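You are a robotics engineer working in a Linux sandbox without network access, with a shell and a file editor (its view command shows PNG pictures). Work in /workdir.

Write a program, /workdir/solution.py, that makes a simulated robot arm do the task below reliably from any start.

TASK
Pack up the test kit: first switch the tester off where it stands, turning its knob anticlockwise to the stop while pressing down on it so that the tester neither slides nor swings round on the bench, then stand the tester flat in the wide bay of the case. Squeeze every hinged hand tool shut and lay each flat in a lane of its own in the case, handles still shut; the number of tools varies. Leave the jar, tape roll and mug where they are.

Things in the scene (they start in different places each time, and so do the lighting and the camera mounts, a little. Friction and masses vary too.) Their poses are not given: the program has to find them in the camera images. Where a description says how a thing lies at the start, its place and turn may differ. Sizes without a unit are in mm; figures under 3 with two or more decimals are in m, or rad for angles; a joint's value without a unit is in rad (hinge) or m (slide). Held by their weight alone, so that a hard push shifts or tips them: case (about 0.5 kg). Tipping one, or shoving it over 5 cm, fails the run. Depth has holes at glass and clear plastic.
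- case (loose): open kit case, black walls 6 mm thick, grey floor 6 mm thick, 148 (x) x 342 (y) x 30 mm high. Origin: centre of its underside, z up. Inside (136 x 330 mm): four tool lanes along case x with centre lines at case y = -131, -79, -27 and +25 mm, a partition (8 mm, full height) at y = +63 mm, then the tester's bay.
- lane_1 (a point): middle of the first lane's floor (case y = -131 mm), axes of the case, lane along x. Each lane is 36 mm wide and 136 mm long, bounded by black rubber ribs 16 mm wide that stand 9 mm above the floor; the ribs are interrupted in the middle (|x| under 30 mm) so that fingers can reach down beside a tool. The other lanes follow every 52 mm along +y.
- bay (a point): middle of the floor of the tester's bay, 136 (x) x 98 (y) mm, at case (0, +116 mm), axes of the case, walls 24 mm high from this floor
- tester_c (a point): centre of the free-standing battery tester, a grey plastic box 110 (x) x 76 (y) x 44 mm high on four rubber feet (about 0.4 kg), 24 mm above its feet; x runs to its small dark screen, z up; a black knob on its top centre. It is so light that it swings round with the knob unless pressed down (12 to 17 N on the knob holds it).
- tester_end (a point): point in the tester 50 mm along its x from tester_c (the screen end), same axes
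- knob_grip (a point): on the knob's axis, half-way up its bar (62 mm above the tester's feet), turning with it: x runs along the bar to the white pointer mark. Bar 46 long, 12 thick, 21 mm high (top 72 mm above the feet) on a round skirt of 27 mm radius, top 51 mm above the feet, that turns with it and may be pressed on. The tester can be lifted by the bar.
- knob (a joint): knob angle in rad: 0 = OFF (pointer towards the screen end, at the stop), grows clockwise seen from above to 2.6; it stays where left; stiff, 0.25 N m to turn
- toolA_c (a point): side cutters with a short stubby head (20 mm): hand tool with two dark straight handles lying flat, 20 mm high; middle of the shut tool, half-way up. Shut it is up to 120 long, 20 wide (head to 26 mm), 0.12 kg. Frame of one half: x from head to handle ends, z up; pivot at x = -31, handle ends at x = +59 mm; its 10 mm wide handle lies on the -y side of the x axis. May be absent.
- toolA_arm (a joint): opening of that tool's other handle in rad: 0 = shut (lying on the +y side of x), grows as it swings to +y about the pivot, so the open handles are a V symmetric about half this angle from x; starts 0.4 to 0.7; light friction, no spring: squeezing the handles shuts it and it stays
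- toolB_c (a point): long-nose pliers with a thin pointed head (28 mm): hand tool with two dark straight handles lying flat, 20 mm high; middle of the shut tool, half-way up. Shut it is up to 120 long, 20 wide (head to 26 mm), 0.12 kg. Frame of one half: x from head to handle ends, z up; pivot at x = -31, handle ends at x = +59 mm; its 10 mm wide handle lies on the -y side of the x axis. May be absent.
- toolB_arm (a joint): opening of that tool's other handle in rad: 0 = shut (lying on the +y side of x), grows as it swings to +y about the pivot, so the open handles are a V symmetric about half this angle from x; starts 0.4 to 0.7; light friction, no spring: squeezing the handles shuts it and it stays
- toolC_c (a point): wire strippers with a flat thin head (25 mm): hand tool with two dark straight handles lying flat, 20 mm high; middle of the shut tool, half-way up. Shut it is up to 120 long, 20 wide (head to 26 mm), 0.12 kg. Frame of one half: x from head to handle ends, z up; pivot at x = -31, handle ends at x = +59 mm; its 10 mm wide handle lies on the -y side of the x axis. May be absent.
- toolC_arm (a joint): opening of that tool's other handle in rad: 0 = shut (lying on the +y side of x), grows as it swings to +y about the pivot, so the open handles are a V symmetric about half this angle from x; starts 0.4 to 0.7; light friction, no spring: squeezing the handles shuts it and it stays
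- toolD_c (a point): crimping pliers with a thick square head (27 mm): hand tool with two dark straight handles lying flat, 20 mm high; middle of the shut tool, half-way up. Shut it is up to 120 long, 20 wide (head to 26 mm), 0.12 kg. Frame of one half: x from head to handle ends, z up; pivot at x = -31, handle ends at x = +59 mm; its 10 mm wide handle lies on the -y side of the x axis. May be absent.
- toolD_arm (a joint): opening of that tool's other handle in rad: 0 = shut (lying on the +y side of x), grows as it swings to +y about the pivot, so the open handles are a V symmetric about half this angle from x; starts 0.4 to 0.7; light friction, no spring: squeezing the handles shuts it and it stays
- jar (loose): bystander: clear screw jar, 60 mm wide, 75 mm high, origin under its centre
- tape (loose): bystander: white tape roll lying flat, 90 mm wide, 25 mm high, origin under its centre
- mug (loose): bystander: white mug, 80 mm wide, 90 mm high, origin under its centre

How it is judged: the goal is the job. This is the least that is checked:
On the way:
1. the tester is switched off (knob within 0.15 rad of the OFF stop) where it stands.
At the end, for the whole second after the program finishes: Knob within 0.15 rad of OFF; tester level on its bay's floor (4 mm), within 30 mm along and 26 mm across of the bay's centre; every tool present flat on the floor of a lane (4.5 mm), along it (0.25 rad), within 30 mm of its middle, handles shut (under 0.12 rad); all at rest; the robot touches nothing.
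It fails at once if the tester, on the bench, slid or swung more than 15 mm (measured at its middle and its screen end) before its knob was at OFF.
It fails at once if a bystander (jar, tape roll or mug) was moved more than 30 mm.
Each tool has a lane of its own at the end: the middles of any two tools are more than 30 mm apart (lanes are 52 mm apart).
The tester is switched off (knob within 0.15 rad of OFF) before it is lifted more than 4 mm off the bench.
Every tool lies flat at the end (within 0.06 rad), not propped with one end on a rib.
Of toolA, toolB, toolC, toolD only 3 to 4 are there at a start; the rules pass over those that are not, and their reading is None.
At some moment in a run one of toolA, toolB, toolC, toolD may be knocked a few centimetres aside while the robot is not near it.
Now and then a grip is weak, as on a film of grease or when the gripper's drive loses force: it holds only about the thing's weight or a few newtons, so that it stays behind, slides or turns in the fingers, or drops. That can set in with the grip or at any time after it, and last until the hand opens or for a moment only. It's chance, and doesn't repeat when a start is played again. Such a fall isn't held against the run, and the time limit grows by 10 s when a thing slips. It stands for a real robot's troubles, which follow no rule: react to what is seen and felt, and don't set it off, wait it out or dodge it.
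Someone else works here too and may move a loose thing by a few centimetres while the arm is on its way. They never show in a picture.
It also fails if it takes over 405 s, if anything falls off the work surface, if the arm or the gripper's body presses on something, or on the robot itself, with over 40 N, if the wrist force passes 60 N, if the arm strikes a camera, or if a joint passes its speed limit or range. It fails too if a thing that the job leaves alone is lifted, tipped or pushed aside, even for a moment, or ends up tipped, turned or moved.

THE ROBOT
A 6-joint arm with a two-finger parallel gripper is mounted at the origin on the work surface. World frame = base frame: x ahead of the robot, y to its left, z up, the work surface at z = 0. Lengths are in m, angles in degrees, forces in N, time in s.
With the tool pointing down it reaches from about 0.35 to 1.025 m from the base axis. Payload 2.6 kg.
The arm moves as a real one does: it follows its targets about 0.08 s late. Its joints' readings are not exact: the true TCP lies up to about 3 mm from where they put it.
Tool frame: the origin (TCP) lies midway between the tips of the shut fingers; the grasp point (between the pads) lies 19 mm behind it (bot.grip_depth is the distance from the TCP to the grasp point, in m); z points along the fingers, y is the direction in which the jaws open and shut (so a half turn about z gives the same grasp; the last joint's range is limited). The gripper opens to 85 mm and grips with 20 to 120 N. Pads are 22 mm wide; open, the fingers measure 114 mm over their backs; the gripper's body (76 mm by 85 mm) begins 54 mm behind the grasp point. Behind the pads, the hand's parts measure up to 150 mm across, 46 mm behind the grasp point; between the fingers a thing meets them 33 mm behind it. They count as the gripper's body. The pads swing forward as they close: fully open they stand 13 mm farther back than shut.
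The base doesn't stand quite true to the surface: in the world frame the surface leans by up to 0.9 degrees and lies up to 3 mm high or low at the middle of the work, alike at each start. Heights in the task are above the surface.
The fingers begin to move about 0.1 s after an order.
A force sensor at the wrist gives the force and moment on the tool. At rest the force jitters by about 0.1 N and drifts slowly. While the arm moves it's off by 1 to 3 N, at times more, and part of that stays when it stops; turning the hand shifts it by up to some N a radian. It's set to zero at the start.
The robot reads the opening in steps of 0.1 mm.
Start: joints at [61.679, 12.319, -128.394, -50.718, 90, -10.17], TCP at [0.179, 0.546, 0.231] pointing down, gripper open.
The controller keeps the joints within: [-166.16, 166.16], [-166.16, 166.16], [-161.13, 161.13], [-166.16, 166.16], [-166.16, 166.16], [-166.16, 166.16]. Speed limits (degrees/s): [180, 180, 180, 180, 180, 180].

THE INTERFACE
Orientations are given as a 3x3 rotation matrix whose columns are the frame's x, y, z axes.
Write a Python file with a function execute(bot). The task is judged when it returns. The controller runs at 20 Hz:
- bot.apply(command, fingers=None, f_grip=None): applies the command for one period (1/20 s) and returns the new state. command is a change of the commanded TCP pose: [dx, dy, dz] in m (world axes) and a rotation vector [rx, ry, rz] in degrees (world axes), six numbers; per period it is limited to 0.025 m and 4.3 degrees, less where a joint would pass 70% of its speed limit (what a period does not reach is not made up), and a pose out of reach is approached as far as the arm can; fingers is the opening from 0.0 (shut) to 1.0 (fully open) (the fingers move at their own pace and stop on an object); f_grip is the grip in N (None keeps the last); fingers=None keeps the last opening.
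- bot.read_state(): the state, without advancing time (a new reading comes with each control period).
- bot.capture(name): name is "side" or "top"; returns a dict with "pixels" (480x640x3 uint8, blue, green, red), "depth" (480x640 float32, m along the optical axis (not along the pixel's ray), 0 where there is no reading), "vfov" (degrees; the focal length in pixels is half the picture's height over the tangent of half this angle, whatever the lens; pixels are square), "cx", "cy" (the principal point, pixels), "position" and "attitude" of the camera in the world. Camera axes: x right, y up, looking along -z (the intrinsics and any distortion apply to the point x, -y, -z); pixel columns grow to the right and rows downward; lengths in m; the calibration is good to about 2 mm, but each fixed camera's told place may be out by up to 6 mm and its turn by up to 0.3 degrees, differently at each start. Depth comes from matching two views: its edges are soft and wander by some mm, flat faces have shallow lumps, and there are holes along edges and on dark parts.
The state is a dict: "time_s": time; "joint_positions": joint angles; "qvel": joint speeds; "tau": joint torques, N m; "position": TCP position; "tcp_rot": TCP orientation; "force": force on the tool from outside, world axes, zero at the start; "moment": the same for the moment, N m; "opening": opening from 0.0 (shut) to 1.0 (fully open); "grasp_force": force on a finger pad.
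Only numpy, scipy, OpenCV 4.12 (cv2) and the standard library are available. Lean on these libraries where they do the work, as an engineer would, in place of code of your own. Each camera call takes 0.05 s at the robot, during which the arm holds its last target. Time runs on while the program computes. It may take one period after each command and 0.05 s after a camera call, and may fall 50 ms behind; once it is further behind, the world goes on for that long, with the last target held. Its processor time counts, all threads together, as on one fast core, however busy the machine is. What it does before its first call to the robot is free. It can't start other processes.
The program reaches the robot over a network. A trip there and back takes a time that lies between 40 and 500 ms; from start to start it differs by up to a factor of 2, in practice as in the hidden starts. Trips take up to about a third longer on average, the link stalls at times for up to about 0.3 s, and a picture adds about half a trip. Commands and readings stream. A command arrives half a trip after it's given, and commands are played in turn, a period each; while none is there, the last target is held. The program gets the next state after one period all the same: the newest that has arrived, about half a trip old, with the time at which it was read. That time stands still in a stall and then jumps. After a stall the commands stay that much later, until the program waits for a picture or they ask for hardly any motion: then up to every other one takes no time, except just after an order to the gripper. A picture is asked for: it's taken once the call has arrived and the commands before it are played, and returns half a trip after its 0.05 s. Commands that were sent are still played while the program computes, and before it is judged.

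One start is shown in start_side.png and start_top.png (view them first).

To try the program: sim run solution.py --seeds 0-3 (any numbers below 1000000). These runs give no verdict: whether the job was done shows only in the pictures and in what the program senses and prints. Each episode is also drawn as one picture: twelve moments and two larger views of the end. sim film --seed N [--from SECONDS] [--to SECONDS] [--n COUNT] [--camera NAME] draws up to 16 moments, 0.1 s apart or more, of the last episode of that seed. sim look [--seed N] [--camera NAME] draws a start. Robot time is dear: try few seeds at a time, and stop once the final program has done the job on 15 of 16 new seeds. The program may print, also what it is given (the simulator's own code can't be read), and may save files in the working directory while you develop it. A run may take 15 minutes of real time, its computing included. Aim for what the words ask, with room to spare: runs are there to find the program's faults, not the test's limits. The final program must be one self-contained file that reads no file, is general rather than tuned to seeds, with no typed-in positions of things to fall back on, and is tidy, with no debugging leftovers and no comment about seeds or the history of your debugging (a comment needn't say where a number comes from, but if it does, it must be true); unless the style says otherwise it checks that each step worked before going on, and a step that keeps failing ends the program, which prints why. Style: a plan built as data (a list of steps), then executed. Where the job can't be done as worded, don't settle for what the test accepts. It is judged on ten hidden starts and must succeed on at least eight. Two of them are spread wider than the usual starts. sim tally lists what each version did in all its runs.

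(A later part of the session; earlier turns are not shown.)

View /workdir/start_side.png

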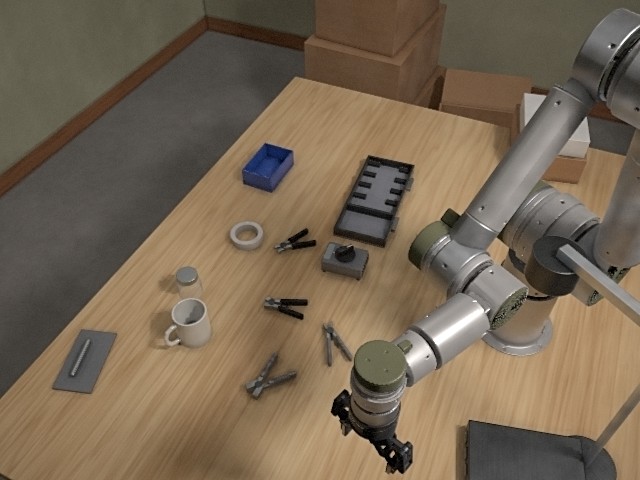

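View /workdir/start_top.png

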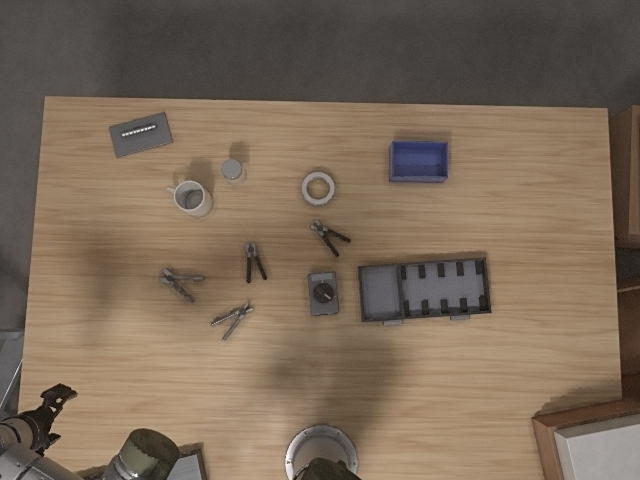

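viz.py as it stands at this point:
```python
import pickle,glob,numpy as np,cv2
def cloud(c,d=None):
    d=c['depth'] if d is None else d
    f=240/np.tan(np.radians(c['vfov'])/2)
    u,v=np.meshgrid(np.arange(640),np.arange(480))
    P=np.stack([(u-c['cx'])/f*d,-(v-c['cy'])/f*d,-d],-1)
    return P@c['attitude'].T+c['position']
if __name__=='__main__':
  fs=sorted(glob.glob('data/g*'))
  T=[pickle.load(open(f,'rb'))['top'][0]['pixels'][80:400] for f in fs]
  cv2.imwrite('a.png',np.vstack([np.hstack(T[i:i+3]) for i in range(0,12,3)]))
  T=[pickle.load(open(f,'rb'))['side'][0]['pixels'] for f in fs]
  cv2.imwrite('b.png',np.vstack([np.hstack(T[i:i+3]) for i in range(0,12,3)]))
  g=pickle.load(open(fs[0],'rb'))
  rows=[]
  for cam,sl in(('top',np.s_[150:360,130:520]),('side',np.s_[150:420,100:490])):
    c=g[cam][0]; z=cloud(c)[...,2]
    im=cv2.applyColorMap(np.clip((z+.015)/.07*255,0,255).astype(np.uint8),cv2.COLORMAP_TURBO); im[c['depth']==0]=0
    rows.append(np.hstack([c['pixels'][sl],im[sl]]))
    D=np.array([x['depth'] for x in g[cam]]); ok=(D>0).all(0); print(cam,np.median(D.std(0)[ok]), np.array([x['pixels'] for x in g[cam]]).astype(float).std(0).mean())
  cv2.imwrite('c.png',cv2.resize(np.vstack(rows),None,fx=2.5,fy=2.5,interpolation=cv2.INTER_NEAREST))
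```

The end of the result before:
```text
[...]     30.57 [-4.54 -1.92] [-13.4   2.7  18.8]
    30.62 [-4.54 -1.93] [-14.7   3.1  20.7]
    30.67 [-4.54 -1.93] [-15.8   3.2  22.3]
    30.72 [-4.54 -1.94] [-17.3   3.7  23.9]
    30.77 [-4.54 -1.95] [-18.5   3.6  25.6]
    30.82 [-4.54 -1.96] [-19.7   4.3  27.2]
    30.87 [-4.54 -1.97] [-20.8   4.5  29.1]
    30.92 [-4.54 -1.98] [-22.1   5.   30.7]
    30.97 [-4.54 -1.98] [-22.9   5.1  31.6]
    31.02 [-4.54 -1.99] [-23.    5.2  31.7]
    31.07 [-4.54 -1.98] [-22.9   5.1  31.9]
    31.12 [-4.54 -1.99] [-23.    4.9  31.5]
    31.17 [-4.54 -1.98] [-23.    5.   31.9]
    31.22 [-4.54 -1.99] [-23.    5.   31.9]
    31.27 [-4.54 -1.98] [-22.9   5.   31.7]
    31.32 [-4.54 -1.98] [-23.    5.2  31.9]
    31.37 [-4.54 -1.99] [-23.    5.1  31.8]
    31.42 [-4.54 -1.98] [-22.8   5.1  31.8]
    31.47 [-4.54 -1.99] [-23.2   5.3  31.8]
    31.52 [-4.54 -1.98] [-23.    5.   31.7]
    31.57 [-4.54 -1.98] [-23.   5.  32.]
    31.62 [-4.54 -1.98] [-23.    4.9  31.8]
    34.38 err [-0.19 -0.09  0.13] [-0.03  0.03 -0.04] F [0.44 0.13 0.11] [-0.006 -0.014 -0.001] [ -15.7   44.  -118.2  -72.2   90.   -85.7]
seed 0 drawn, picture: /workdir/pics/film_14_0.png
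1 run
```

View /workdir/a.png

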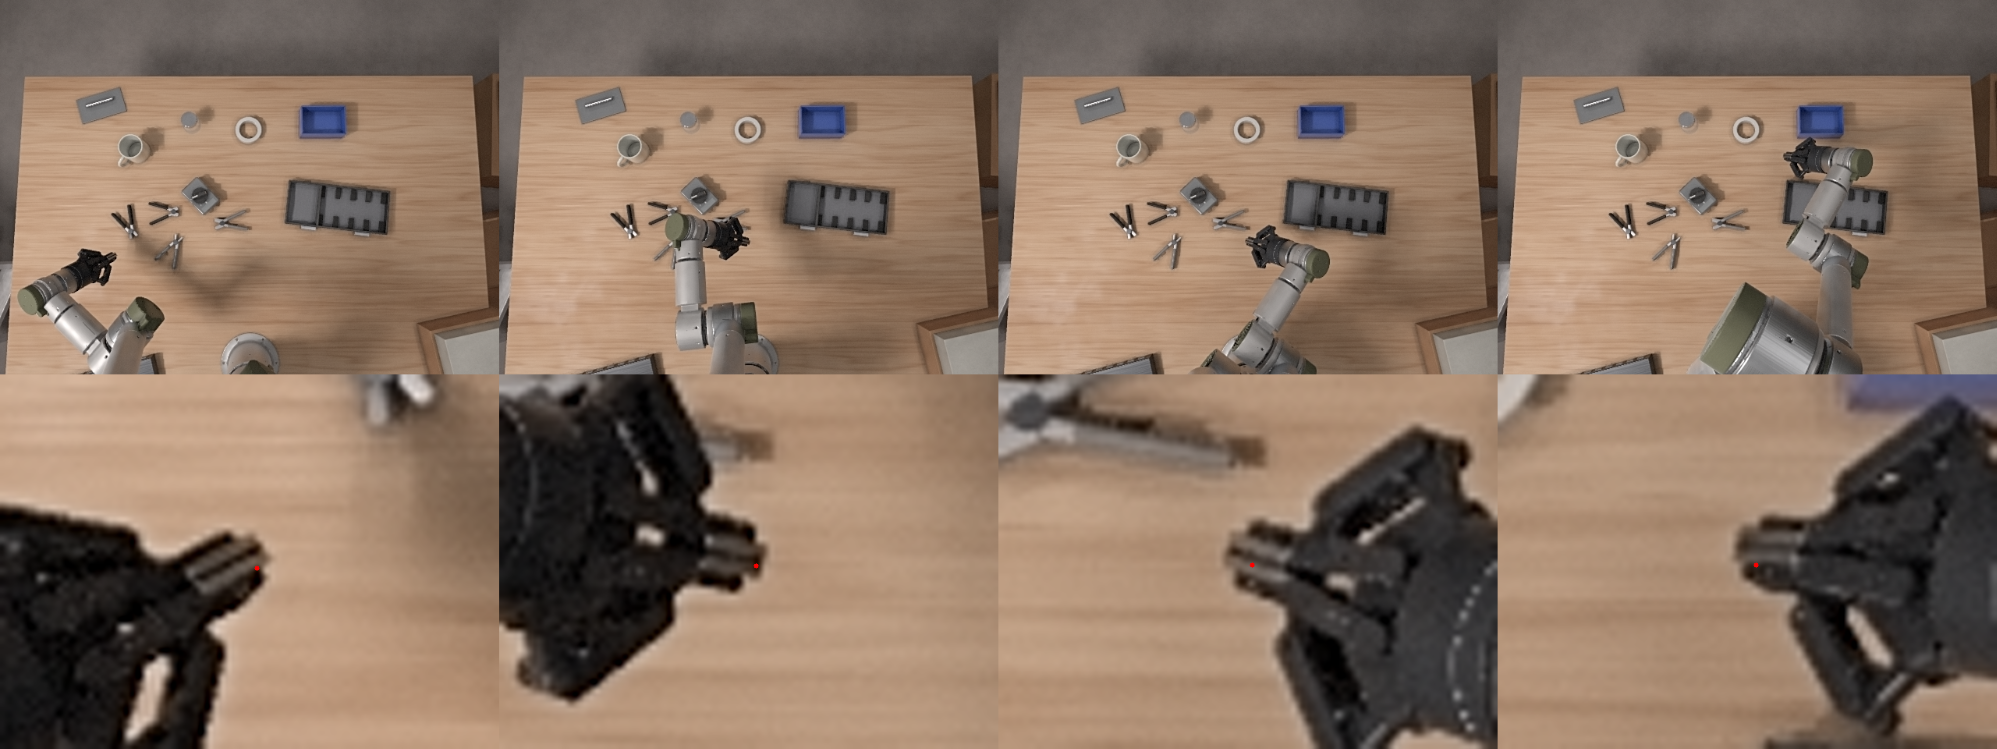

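```bash
cd /workdir; cat > v3.py <<'E'
from viz import *
fs=sorted(glob.glob('data/g*'))
G=[pickle.load(open(f,'rb')) for f in fs]
rows=[]
for i in (0,2,7,10):
    im=G[i]['top'][0]['pixels'].astype(np.float32)
    c=im[...,2]-im[...,0]; L=im.mean(2)
    k=lambda x:cv2.resize(cv2.medianBlur(np.clip(x[::4,::4],0,255).astype(np.uint8),21),(640,480)).astype(np.float32)+1e-3
    cw,Lw=k(c),k(L)
    a=c/cw; l=L/Lw
    f1=1-a; f2=1-a/l; f3=np.maximum(np.clip((.85-a/l)/.5,0,1),np.clip((.6-l)/.25,0,1))
    rows.append(np.hstack([im[170:370,110:400]]+[cv2.cvtColor(np.clip(f,0,1)[170:370,110:400]*255,cv2.COLOR_GRAY2BGR) for f in (f1,f2,f3)]))
cv2.imwrite('a.png',cv2.resize(np.vstack(rows),None,fx=1.7,fy=1.7))
E
python3 v3.py
```

View /workdir/a.png

```text
/workdir/v3.py:11: RuntimeWarning: invalid value encountered in divide
  f1=1-a; f2=1-a/l; f3=np.maximum(np.clip((.85-a/l)/.5,0,1),np.clip((.6-l)/.25,0,1))
[ WARN:0@0.481] global loadsave.cpp:1063 imwrite_ Unsupported depth image for selected encoder is fallbacked to CV_8U.
```

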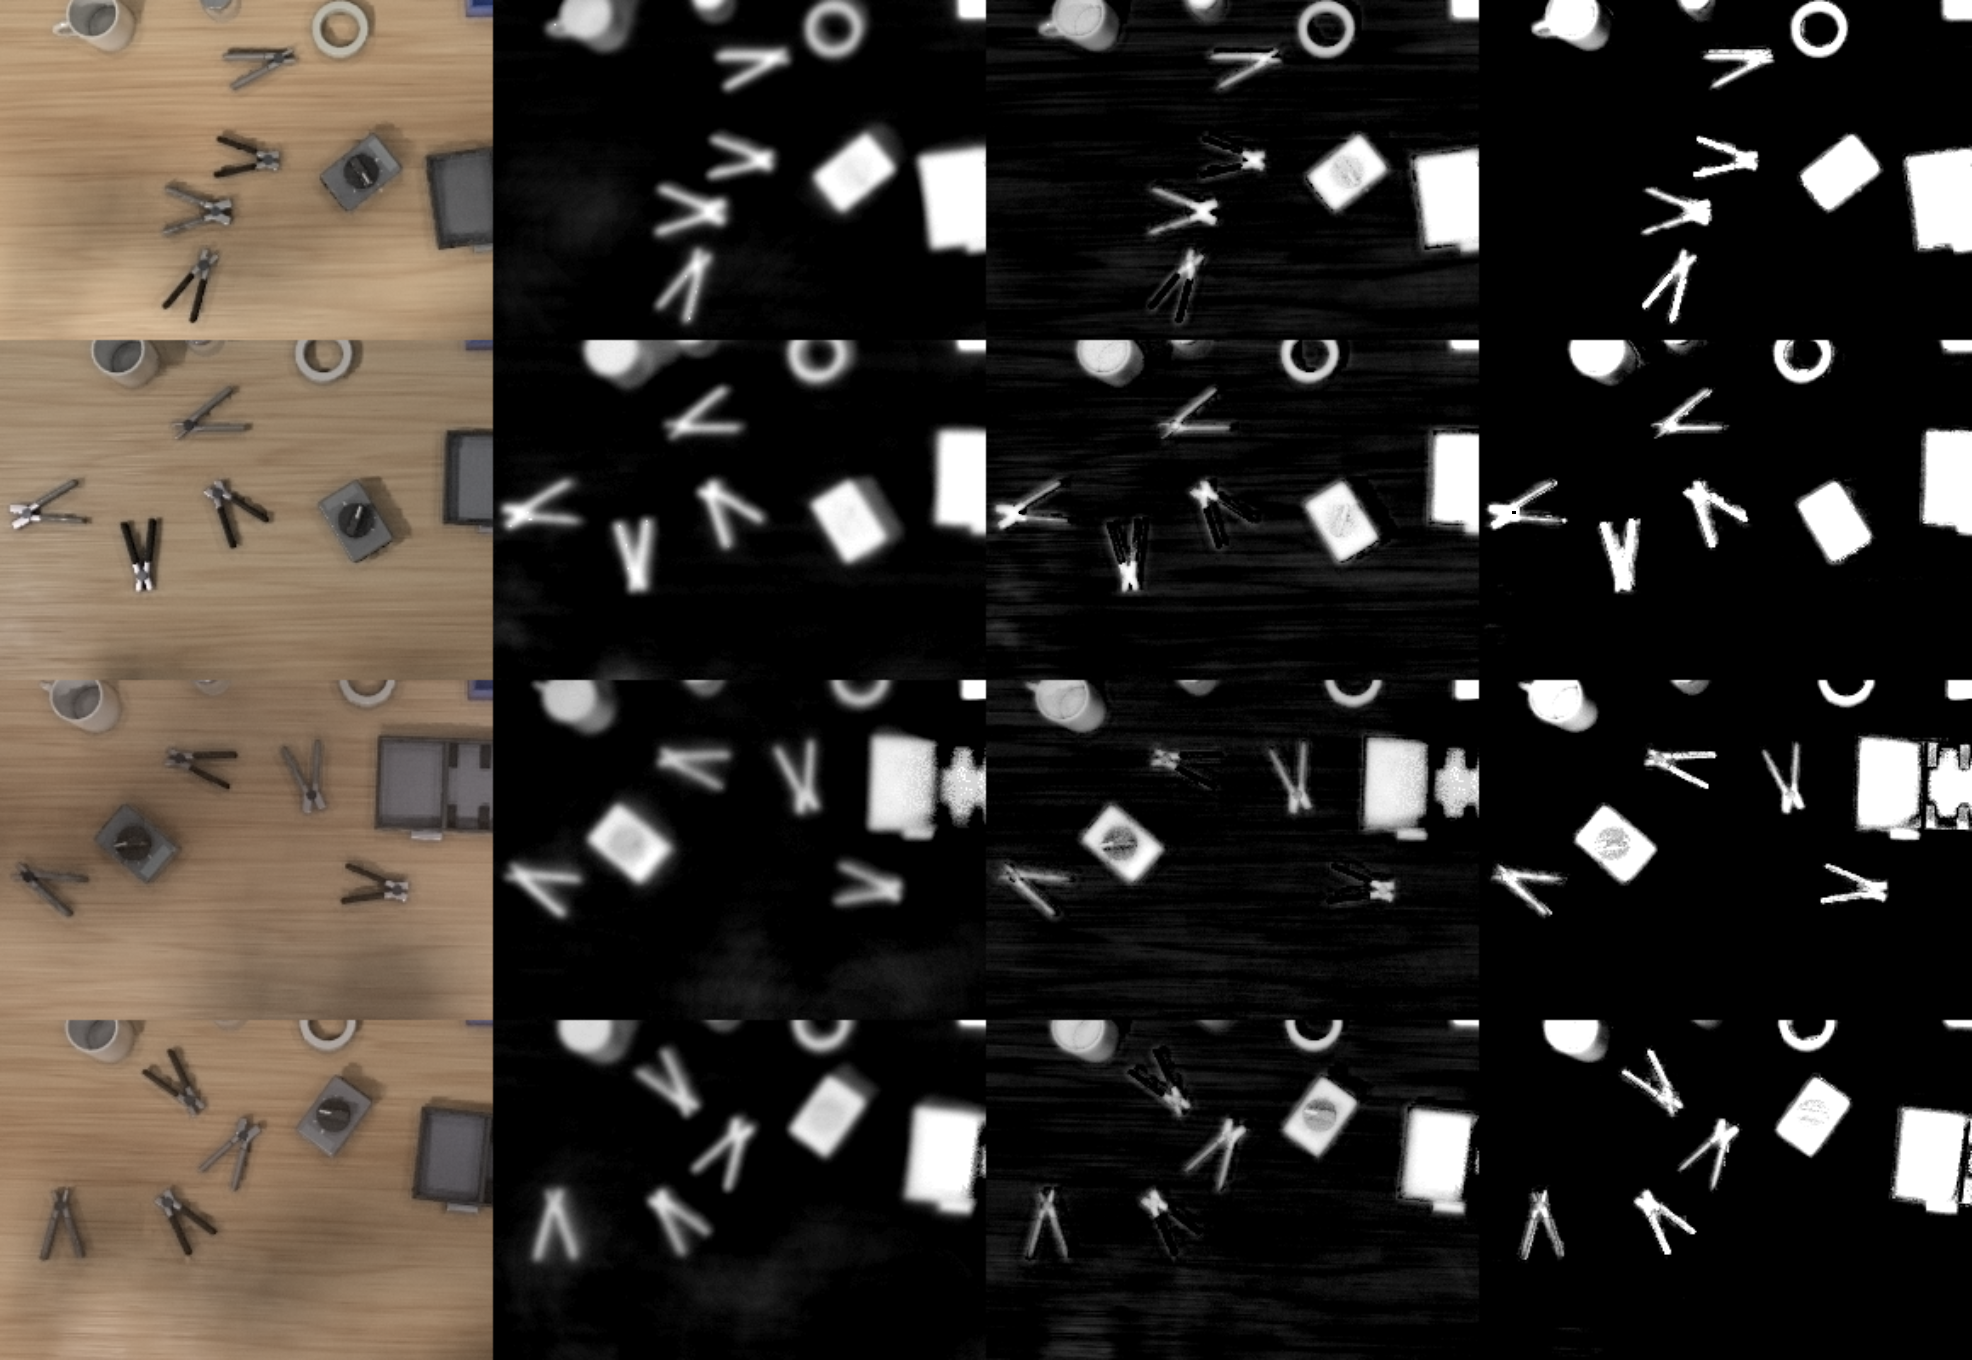

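```bash
cd /workdir; cat > p1_vision.py <<'E'
"""Pack the test kit: switch the tester off, stand it in its bay, and lay every hand tool, shut, in a lane.

Things are found by fitting the silhouettes of simple 3D models to the top camera's picture, after that camera
has been calibrated on the robot's own fingertips. The side camera, which sees under the hand, confirms that a
thing is still in its place just before the hand goes down. Every contact is made under force guard.

Units are m, rad, N and s. After calibration all poses are in the bench frame, whose plane z = 0 is the bench.
"""
from dataclasses import dataclass, field
from typing import Callable

import cv2
import numpy as np
from scipy.optimize import least_squares
from scipy.spatial.transform import Rotation

# The kit
CASE_SIZE = (0.148, 0.342, 0.030)
CASE_FLOOR = 0.006
LANES_Y = (-0.131, -0.079, -0.027, 0.025)
PARTITION_Y = 0.063
BAY_Y = 0.116
TESTER_SIZE = (0.110, 0.076)
TESTER_TOP = 0.046
SKIRT_TOP = 0.051
BAR_TOP = 0.072
BAR_WIDTH = 0.012
KNOB_RANGE = 2.6
HANDLE_LENGTH = 0.090        # from the pivot
HANDLE_WIDTH = 0.010
TOOL_HEIGHT = 0.020
TALLEST = 0.095              # nothing on the bench is higher

# The robot
PERIOD = 0.05
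MAX_OPENING = 0.085
SHOULDER_OFFSET = 0.10       # sideways distance of the hand from the plane of the first joint
WRIST_RANGE = np.radians(158)
TRAVEL_HEIGHT = 0.13

# The bird's-eye map of the bench
CELL = 0.0025
MAP_X = np.arange(0.15, 1.0, CELL)
MAP_Y = np.arange(-0.70, 0.70, CELL)


class StepFailed(Exception):
    """An attempt at a step went wrong; the message says how."""


# ---------------------------------------------------------------------------------------------- geometry

def wrap(angle, period=2 * np.pi):
    return (angle + period / 2) % period - period / 2


def heading(angle):
    return np.array([np.cos(angle), np.sin(angle)])


def turn2(angle):
    c, s = np.cos(angle), np.sin(angle)
    return np.array([[c, -s], [s, c]])


def to_bench(pose, local):
    """Points given in the frame of a planar pose (x, y, yaw, ...), as bench x and y."""
    return np.asarray(local) @ turn2(pose[2]).T + pose[:2]


def to_local(pose, points):
    return (np.asarray(points) - pose[:2]) @ turn2(pose[2])


def box(xs, ys, zs):
    return np.array([(x, y, z) for x in xs for y in ys for z in zs], float)


def centred_box(length, width, z0, z1):
    return box((-length / 2, length / 2), (-width / 2, width / 2), (z0, z1))


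def posed(pose, solid):
    return np.c_[to_bench(pose, solid[:, :2]), solid[:, 2]]


def cell_of(xy):
    """Map (column, row) of bench points."""
    xy = np.asarray(xy)
    return np.stack([xy[..., 1] - MAP_Y[0], xy[..., 0] - MAP_X[0]], -1) / CELL


def map_points():
    return np.stack(np.meshgrid(MAP_X, MAP_Y, indexing="ij"), -1)


def draw(outlines, shape, origin=(0, 0), fine=4):
    """Share of each pixel that is covered by the convex hulls of some sets of pixel positions."""
    canvas = np.zeros((shape[0] * fine, shape[1] * fine), np.uint8)
    for outline in outlines:
        corners = np.round(((outline - origin + 0.5) * fine - 0.5) * 16).astype(np.int32)
        cv2.fillConvexPoly(canvas, cv2.convexHull(corners), 255, cv2.LINE_8, 4)
    return cv2.resize(canvas, shape[::-1], interpolation=cv2.INTER_AREA).astype(np.float32) / 255


def footprint(solids, margin=0.0):
    """Map cells under some solids, or within a margin of them."""
    cover = draw([cell_of(s[:, :2]) for s in solids], (len(MAP_X), len(MAP_Y)), fine=1)
    return cv2.distanceTransform((cover == 0).astype(np.uint8), cv2.DIST_L2, 3) * CELL <= margin


def blur(image, sigma):
    return cv2.GaussianBlur(image.astype(np.float32), (0, 0), sigma)


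def masked_blur(image, mask, sigma):
    return blur(image * mask, sigma) / (blur(mask, sigma) + 1e-6)


def grow(mask, pixels):
    kernel = cv2.getStructuringElement(cv2.MORPH_ELLIPSE, (2 * pixels + 1,) * 2)
    return cv2.dilate(mask.astype(np.uint8), kernel) > 0


# ------------------------------------------------------------------------------------------------ models
# A model turns a pose into a list of convex solids, each given by its corners.

def case_model(pose):
    return [posed(pose, centred_box(*CASE_SIZE[:2], 0, CASE_SIZE[2]))]


def tester_model(pose):
    return [posed(pose, centred_box(*TESTER_SIZE, 0.004, TESTER_TOP))]


def tool_model(pose):
    """The pose is the pivot's x and y, the direction midway between the handles, the opening and the head's length."""
    x, y, yaw, opening, head = pose
    solids = [posed(pose, centred_box(0.015, 0.015, 0, TOOL_HEIGHT))]
    for side in (-1, 1):
        half = (x, y, yaw + side * opening / 2)
        solids.append(posed(half, box((0, HANDLE_LENGTH), (0, side * HANDLE_WIDTH), (0.003, TOOL_HEIGHT - 0.003))))
        solids.append(posed(half, box((-head, 0), (0, -side * HANDLE_WIDTH), (0.004, TOOL_HEIGHT - 0.004))))
    return solids


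def tool_middle(pose):
    return to_bench(pose, ((HANDLE_LENGTH - pose[4]) / 2, 0))


SHUT_FINGERS = (box((-0.011, 0.011), (-0.0075, 0.0075), (-0.037, 0)),
                box((-0.007, 0.007), (-0.0145, 0.0145), (-0.045, -0.009)))
HAND_ENVELOPE = (box((-0.015, 0.015), (-0.06, 0.06), (-0.05, 0)), box((-0.045, 0.045), (-0.08, 0.08), (-0.2, -0.045)))


# ------------------------------------------------------------------------------------------------ vision

@dataclass
class Frame:
    """A rigid transform."""
    rotation: np.ndarray = field(default_factory=lambda: np.eye(3))
    origin: np.ndarray = field(default_factory=lambda: np.zeros(3))

    def express(self, position, attitude):
        """A world pose, in this frame."""
        return (position - self.origin) @ self.rotation, self.rotation.T @ attitude


class View:
    """One picture, with what each pixel shows: its height and how unlike bare wood it is."""

    COLOUR_BLUR = 1.3        # pixels; colour is less sharp than brightness

    def __init__(self, shot, bench, correction):
        self.focal = shot["pixels"].shape[0] / 2 / np.tan(np.radians(shot["vfov"]) / 2)
        self.centre = np.array([shot["cx"], shot["cy"]])
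        self.told = bench.express(shot["position"], shot["attitude"])
        self.correct(correction)
        pixels = shot["pixels"].astype(np.float32)
        self.grey = pixels.mean(2)
        self._measure_heights(shot["depth"])
        self._measure_cover(pixels[..., 2] - pixels[..., 0])

    def correct(self, correction):
        """Apply a shift and a turn (six numbers) to the camera's told pose."""
        self.position = self.told[0] + correction[:3]
        self.attitude = Rotation.from_rotvec(correction[3:]).as_matrix() @ self.told[1]

    def _measure_heights(self, depth):
        rows, cols = np.indices(depth.shape, np.float32)
        rays = np.stack([(cols - self.centre[0]) / self.focal, (self.centre[1] - rows) / self.focal,
                         -np.ones_like(cols)], -1) @ self.attitude.T
        self.points = self.position + rays * depth[..., None]
        self.valid = depth > 0
        sample = self.points[::5, ::5][self.valid[::5, ::5]]
        sample = sample[(np.abs(sample - (0.55, 0, 0)) < (0.35, 0.6, 0.05)).all(1)]
        basis = np.c_[sample[:, :2], np.ones(len(sample))]
        self.plane = np.array([0, 0, np.median(sample[:, 2])])
        for band in (0.02, 0.01, 0.006, 0.006):
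            near = np.abs(basis @ self.plane - sample[:, 2]) < band
            self.plane = np.linalg.lstsq(basis[near], sample[near, 2], rcond=None)[0]
        height = self.points[..., 2] - self.points[..., :2] @ self.plane[:2] - self.plane[2]
        self.height = masked_blur(height, self.valid, 1.0)

    def _measure_cover(self, warmth):
        """Wood is warm in colour and all the things are grey: cover is the share of the warmth that is missing."""
        level = self.valid & (np.abs(self.height) < 0.008)
        wood = level & (warmth > 0.7 * np.median(warmth[level]))
        local = masked_blur(warmth[::4, ::4], wood[::4, ::4], 5)
        local = cv2.resize(np.maximum(local, 0.5 * np.median(warmth[level])), warmth.shape[::-1])
        self.cover = np.clip(1 - warmth / local, 0, 1)
        self.hidden = grow(self.height > TALLEST + 0.015, 4) | (self.height < -0.05)

    def project(self, points):
        seen = (points - self.position) @ self.attitude
        return self.centre + self.focal * seen[..., :2] * (1, -1) / -seen[..., 2:]

    def sample(self, image, xy, z):
        """The values of an image at a grid of bench points at one height."""
        at = self.project(np.dstack([xy, np.full(xy.shape[:2], z)])).astype(np.float32)
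        return cv2.remap(image.astype(np.float32), at[..., 0], at[..., 1], cv2.INTER_LINEAR)

    def bird_view(self, image, z):
        return self.sample(image, map_points(), z)

    def silhouette(self, solids):
        return draw([self.project(s) for s in solids], self.grey.shape, fine=1) > 0

    def fit(self, model, pose, steps, ignore=None, evidence=None, margin=7):
        """Adjust a pose so that the model's silhouette matches the picture.

        steps gives each number's scale, 0 to hold it. Returns the pose and the correlation reached."""
        evidence = self.cover if evidence is None else evidence
        pose, steps = np.array(pose, float), np.array(steps, float)
        free = np.flatnonzero(steps)
        corners = self.project(np.vstack(model(pose)))
        low = np.maximum(corners.min(0).astype(int) - margin, 0)
        high = np.minimum(corners.max(0).astype(int) + margin + 1, self.grey.shape[::-1])
        if (high - low < margin).any():
            return pose, 0.0
        window = np.s_[low[1]:high[1], low[0]:high[0]]

        def moved(change):
            result = pose.copy()
            result[free] += change * steps[free]
            return result

        def render(change):
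            outlines = [self.project(s) for s in model(moved(change))]
            return blur(draw(outlines, evidence[window].shape, low), self.COLOUR_BLUR)

        used = grow(render(0) > 0.5, margin) & ~self.hidden[window]
        if ignore is not None:
            used &= ~ignore[window]
        seen = evidence[window][used]
        if len(seen) < 100:
            return pose, 0.0

        def residual(change):
            drawn = render(change)[used]
            drawn -= drawn.mean()
            return drawn * max(drawn @ seen / (drawn @ drawn + 1e-6), 0.3 * seen.max()) - (seen - seen.mean())

        def jacobian(change):
            return np.array([residual(change + d) - residual(change - d) for d in np.eye(len(free)) / 2]).T

        best = least_squares(residual, np.zeros(len(free)), jacobian, loss="soft_l1", f_scale=0.15,
                             max_nfev=14, xtol=1e-2, ftol=1e-3)
        return moved(best.x), float(np.sqrt(max(0.0, 1 - best.fun.var() / (seen.var() + 1e-9))))


def best_match(evidence, model, poses, radius, rim):
    """Slide models, posed at the origin, over a map. Returns the best score, its place (row, column) and its pose.

    The score is the mean evidence under the model less the mean in a rim around it."""
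    padded = cv2.copyMakeBorder(evidence.astype(np.float32), *[radius] * 4, cv2.BORDER_CONSTANT)
    best = (-np.inf, None, None)
    for pose, scale in poses:
        inside = draw([s[:, 1::-1] / scale + radius for s in model(pose)], (2 * radius + 1,) * 2)
        around = grow(inside > 0.5, rim) * (1 - inside)
        scores = cv2.matchTemplate(padded, inside / inside.sum() - around / around.sum(), cv2.TM_CCORR)
        _, score, _, (col, row) = cv2.minMaxLoc(scores)
        if score > best[0]:
            best = (score, np.array([row, col]), np.array(pose, float))
    return best


def find_box(evidence, model, radius):
    """Rough pose of a rectangular thing anywhere on the map, and its score."""
    scale = 2 * CELL
    poses = [((0, 0, yaw), scale) for yaw in np.radians(np.arange(0, 180, 5))]
    score, place, pose = best_match(evidence[::2, ::2], model, poses, int(radius / scale) + 4, 3)
    pose[:2] = (MAP_X[0], MAP_Y[0]) + place * scale
    return pose, score


BOX_STEPS = (0.002, 0.002, 0.015)
TOOL_STEPS = (0.002, 0.002, 0.03, 0.05, 0.003)


def find_case(view):
    pose, score = find_box(view.bird_view(view.cover * ~view.hidden, 0.02), case_model, 0.19)
    pose, _ = view.fit(case_model, pose, BOX_STEPS)
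    pose, quality = view.fit(case_model, pose, BOX_STEPS, ignore=latches(view, pose))
    if score < 0.5 or quality < 0.8:
        raise StepFailed("the case is not to be seen")
    return pose


def latches(view, case):
    """Pixels near the latches that stick out of the case's long sides, whichever way round it is."""
    return view.silhouette([posed(case, centred_box(0.19, 0.075, 0, 0.03) + (0, y, 0)) for y in (-0.09, 0.09)])


def face_bay(view, case):
    """The empty case's pose, turned so that its +y runs to the bay: the ribs darken the other end."""
    def brightness(side):
        local = np.stack(np.meshgrid((-0.055, -0.045, 0.045, 0.055), side * np.linspace(0.08, 0.15, 30)), -1)
        return view.sample(view.grey, to_bench(case, local), 0.012).mean()
    return case if brightness(1) > brightness(-1) else case + (0, 0, np.pi)


def find_tester(view):
    """Pose of the tester, its yaw known only to a half turn."""
    box_high = np.exp(-((view.height - 0.052) / 0.02) ** 4) * (view.cover > 0.4)
    pose, score = find_box(view.bird_view(box_high, TESTER_TOP), tester_model, 0.07)
    if score < 0.45:
        raise StepFailed("the tester is not to be seen")
    return pose


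def find_knob(view, tester, base=0.0):
    """The direction of the white pointer and the knob's angle from OFF."""
    angles = np.radians(np.arange(0, 360, 1.5))
    along = np.linspace(0.007, 0.020, 8)[None, :, None] * heading(angles).T[:, None]
    across = heading(angles + np.pi / 2).T[:, None]

    def ridge(shift):
        def line(offset):
            return view.sample(view.grey, tester[:2] + along + (shift + offset) * across, base + BAR_TOP)
        return (line(0) - np.maximum(line(-0.004), line(0.004))).mean(1)

    contrast = np.max([ridge(shift) * (1 - 60 * abs(shift)) for shift in np.linspace(-0.0015, 0.0015, 5)], 0)
    if contrast.max() < 8:
        raise StepFailed("the knob's pointer is not to be seen")
    peak = angles[contrast.argmax()]
    offsets = wrap(angles - peak)
    weights = np.maximum(contrast - 0.6 * contrast.max(), 0) * (np.abs(offsets) < 0.5)
    pointer = peak + np.average(offsets, weights=weights)
    # The knob's range is less than a half turn, so only one end of the tester can be the screen end.
    return pointer, wrap(tester[2] - pointer - KNOB_RANGE / 2, np.pi) + KNOB_RANGE / 2


def find_tools(view, evidence, ignore, base=0.0, least=0.72):
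    """Poses of the tools that show in an image of evidence, lying at a given height."""
    def model(pose):
        return [s + (0, 0, base) for s in tool_model(pose)]

    bird = view.bird_view(evidence * ~ignore * ~view.hidden, base + TOOL_HEIGHT / 2)
    poses = [((0, 0, yaw, opening, 0.025), CELL) for yaw in np.radians(np.arange(0, 360, 8))
             for opening in (0.0, 0.25, 0.47, 0.66)]
    _, labels, stats, _ = cv2.connectedComponentsWithStats(grow(bird > 0.45, 1).astype(np.uint8))
    tools = []
    for label, (left, top, width, height, area) in enumerate(stats):
        if label == 0 or not 250 < area < 4000 or max(width, height) < 28:
            continue
        window = np.s_[top:top + height, left:left + width]
        blob = grow(labels == label, 3)
        while (bird[blob] > 0.45).sum() > 130:
            _, place, pose = best_match((bird * blob)[window], model, poses, 42, 3)
            pose[:2] = (MAP_X[top], MAP_Y[left]) + place * CELL
            others = ignore | view.silhouette([s for tool in tools for s in model(tool)])
            pose, quality = view.fit(model, pose, TOOL_STEPS, others, evidence, margin=5)
            if quality < least or not 0.008 < pose[4] < 0.042:
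                break
            pose[3] = max(pose[3], 0.0)
            tools.append(pose)
            blob &= ~footprint(model(pose), 0.008)
    return tools
E
cat > t1.py <<'E'
import pickle,glob,time
exec(open('p1_vision.py').read())
T=[]
for f in sorted(glob.glob('data/g*')):
    g=pickle.load(open(f,'rb')); t=time.process_time()
    v=View(g['top'][0],Frame(),np.zeros(6)); pl=v.plane
    n=np.array([-pl[0],-pl[1],1]); B=Frame(Rotation.align_vectors([n],[[0,0,1]])[0].as_matrix(),np.array([.55,0,0]));B.origin-=B.rotation@[.55,0,0]
    t=time.process_time();v=View(g['top'][0],B,np.zeros(6));t1=time.process_time()
    case=face_bay(v,find_case(v));t2=time.process_time()
    te,q=v.fit(tester_model,find_tester(v),BOX_STEPS); ptr,k=find_knob(v,te);t3=time.process_time()
    ign=grow(v.silhouette(case_model(case)+tester_model(te)),3)|grow(v.height>.04,3)
    Q=[];of=v.fit
    def ff(*a,**k):
        r=of(*a,**k);Q.append((round(r[1],2),round(r[0][4]*1000),round(r[0][3],2)));return r
    v.fit=ff
    tools=find_tools(v,v.cover,ign);t4=time.process_time()
    s=View(g['side'][0],B,np.zeros(6)); ts,qs=s.fit(tester_model,te,BOX_STEPS,margin=12); cs,qc=s.fit(case_model,case,BOX_STEPS,margin=12)
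    print(np.round(np.diff([t,t1,t2,t3,t4]),2),np.round(case,3),round(q,2),round(k,2),np.round([find_knob(View(x,B,np.zeros(6)),te)[1] for x in g['top'][1:3]]+[find_knob(s,ts)[1]],2),np.round((ts-te)*1000),np.round((cs-case)*1000),round(qs,2),round(qc,2));print('    ',len(tools),[tuple(map(float,x)) for x in Q])
    im=cv2.resize(g['top'][0]['pixels'],None,fx=2,fy=2,interpolation=cv2.INTER_CUBIC)
    for so in case_model(case)+tester_model(te)+[x for tl in tools for x in tool_model(tl)]:
        cv2.polylines(im,[cv2.convexHull(np.round((v.project(so)*2+.5)*8).astype(np.int32))],True,(0,255,0),1,cv2.LINE_AA,3)
    P=lambda xy,z:tuple(np.round(v.project(np.r_[xy,z])*2+.5).astype(int).tolist())
    cv2.circle(im,P(to_bench(case,(0,BAY_Y)),0),5,(0,0,255)); cv2.line(im,P(te[:2]+.025*heading(ptr),.072),P(te[:2]+.06*heading(ptr),.072),(0,0,255))
    T.append(im[230:730,200:1050])
cv2.imwrite('a.png',np.vstack([np.hstack(T[i:i+2]) for i in range(0,6,2)]));cv2.imwrite('b.png',np.vstack([np.hstack(T[i:i+2]) for i in range(6,12,2)]))
E
OMP_NUM_THREADS=1 OPENBLAS_NUM_THREADS=1 python3 t1.py
```

View /workdir/b.png

```text
[0.06 0.12 0.13 3.46] [ 0.463 -0.268  0.107] 0.99 1.67 [1.67 1.67 1.6 ] [  0.  -6. -38.] [-1. -8. -1.] 0.91 0.93
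     8 [(0.97, 21.0, 0.42), (0.77, 21.0, 0.04), (0.93, 25.0, 0.03), (0.84, 12.0, -0.13), (0.97, 12.0, 0.01), (0.88, 18.0, -0.1), (0.99, 24.0, -0.09), (0.74, -4.0, 0.11), (0.9, 17.0, 0.13), (0.65, 28.0, 0.17), (0.88, -4.0, 0.15)]
[0.06 0.08 0.09 2.81] [ 0.512 -0.295  6.165] 0.97 1.92 [1.92 1.92 1.9 ] [-13.   8.  -6.] [-12.  11.   6.] 0.97 0.98
     7 [(0.87, 19.0, -0.13), (0.97, 24.0, -0.11), (0.86, 16.0, -0.1), (0.96, 20.0, -0.01), (0.75, 20.0, 0.02), (0.86, 12.0, -0.1), (0.71, 5.0, 0.09), (0.89, 23.0, 0.12), (0.71, 9.0, 0.19), (0.88, -3.0, 0.15)]
[0.05 0.1  0.11 3.41] [ 0.53  -0.304  6.227] 0.98 0.8 [0.8 0.8 0.9] [ 1.  5. -6.] [2. 4. 9.] 0.96 0.98
     7 [(0.83, 17.0, -0.1), (0.98, 32.0, -0.05), (0.85, 14.0, 0.05), (0.96, 16.0, -0.05), (0.76, 22.0, 0.06), (0.83, 19.0, 0.04), (0.99, 47.0, -0.1), (0.76, -6.0, 0.11), (0.91, 21.0, 0.11), (0.6, 25.0, 0.17), (0.89, -5.0, 0.15)]
[0.05 0.12 0.11 2.78] [ 0.465 -0.203  0.02 ] 0.98 1.98 [1.98 1.98 1.96] [ 1.  1. 39.] [-0. -0. -0.] 0.96 0.97
     6 [(0.83, 15.0, 0.02), (0.84, 16.0, -0.12), (0.98, 21.0, -0.01), (0.86, 17.0, 0.04), (0.97, 18.0, -0.02), (0.69, 7.0, 0.1), (0.9, 19.0, 0.11), (0.58, 20.0, 0.15), (0.88, -7.0, 0.15)]
[0.04 0.1  0.11 2.58] [ 0.528 -0.234  6.176] 0.96 1.71 [1.7  1.71 1.57] [ -3.   8. -13.] [ 2.  8. 10.] 0.95 0.97
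     6 [(0.8, 19.0, 0.06), (0.84, 17.0, 0.02), (0.83, 15.0, 0.06), (0.97, 16.0, -0.01), (0.87, 15.0, -0.11), (0.7, -27.0, 0.1), (0.88, 28.0, 0.13), (0.59, 28.0, 0.18), (0.89, -3.0, 0.15)]
[0.05 0.11 0.11 2.41] [ 0.54  -0.329  6.185] 0.95 1.1 [1.1  1.1  1.03] [ 1.  6. 11.] [ 3. 12.  4.] 0.95 0.98
     6 [(0.76, 22.0, 0.04), (0.85, 16.0, 0.04), (0.87, 19.0, 0.04), (0.86, 17.0, -0.09), (0.98, 30.0, -0.3), (0.72, -12.0, 0.1), (0.88, 25.0, 0.11), (0.63, 21.0, 0.19), (0.85, -4.0, 0.13)]
[0.04 0.1  0.11 2.81] [ 0.52  -0.253  6.22 ] 0.95 1.6 [1.6  1.6  1.49] [ 3.  9. 68.] [ 2.  7. -0.] 0.91 0.96
     7 [(0.83, 18.0, 0.07), (0.96, 20.0, -0.23), (0.79, 17.0, -0.12), (0.93, 25.0, 0.05), (0.88, 18.0, -0.08), (0.84, 18.0, 0.04), (0.97, 19.0, -0.06), (0.92, -6.0, 0.13), (0.71, -2.0, 0.08), (0.89, -4.0, 0.15)]
[0.04 0.1  0.11 2.3 ] [ 0.606 -0.202 -0.024] 0.97 2.21 [2.22 2.21 2.25] [  5.   6. -14.] [ 2.  2. -8.] 0.97 0.98
     5 [(0.88, 15.0, -0.11), (0.81, 11.0, 0.04), (0.79, 20.0, -0.12), (0.87, 16.0, -0.12), (0.68, -41.0, 0.08), (0.91, 27.0, 0.11), (0.6, 24.0, 0.17), (0.89, -2.0, 0.15)]
[0.05 0.13 0.13 3.37] [ 0.492 -0.277  0.066] 0.95 1.61 [1.61 1.61 1.48] [-12.  13. -24.] [-10.  20.   4.] 0.96 0.97
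     7 [(0.81, 19.0, 0.05), (0.85, 17.0, -0.12), (0.96, 22.0, 0.01), (0.88, 16.0, -0.14), (0.84, 12.0, -0.09), (0.97, 13.0, 0.03), (0.76, -2.0, 0.1), (0.93, 21.0, 0.11), (0.58, 19.0, 0.15), (0.89, -6.0, 0.15)]
[0.04 0.07 0.08 2.48] [ 0.488 -0.223  0.065] 0.97 1.14 [1.14 1.14 1.09] [ -6.  -4. -27.] [-5. -5.  0.] 0.93 0.96
     7 [(0.82, 16.0, 0.02), (0.86, 20.0, 0.02), (0.82, 16.0, -0.12), (0.96, 18.0, 0.05), (0.75, 23.0, 0.03), (0.97, 18.0, -0.04), (0.73, -2.0, 0.08), (0.9, 25.0, 0.12), (0.59, 24.0, 0.17), (0.89, -5.0, 0.14)]
[0.04 0.12 0.12 2.4 ] [ 0.523 -0.269  6.195] 0.98 1.09 [1.09 1.09 1.12] [ -5.  16. -18.] [-5. 14.  6.] 0.96 0.97
     6 [(0.87, 21.0, -0.11), (0.96, 28.0, -0.08), (0.8, 10.0, -0.11), (0.81, 20.0, -0.14), (0.81, 15.0, -0.12), (0.73, -4.0, 0.11), (0.88, 26.0, 0.1), (0.57, 24.0, 0.19), (0.89, -5.0, 0.15)]
[0.03 0.08 0.08 1.96] [ 0.439 -0.314  6.171] 0.97 1.59 [1.58 1.58 1.56] [ 13.   2. -13.] [10.  1.  3.] 0.95 0.97
     6 [(0.82, 19.0, 0.03), (0.87, 26.0, -0.11), (0.84, 18.0, 0.05), (0.97, 20.0, -0.02), (0.85, 14.0, -0.13), (0.72, -17.0, 0.08), (0.87, 28.0, 0.13), (0.59, 27.0, 0.16), (0.89, -5.0, 0.15)]
```

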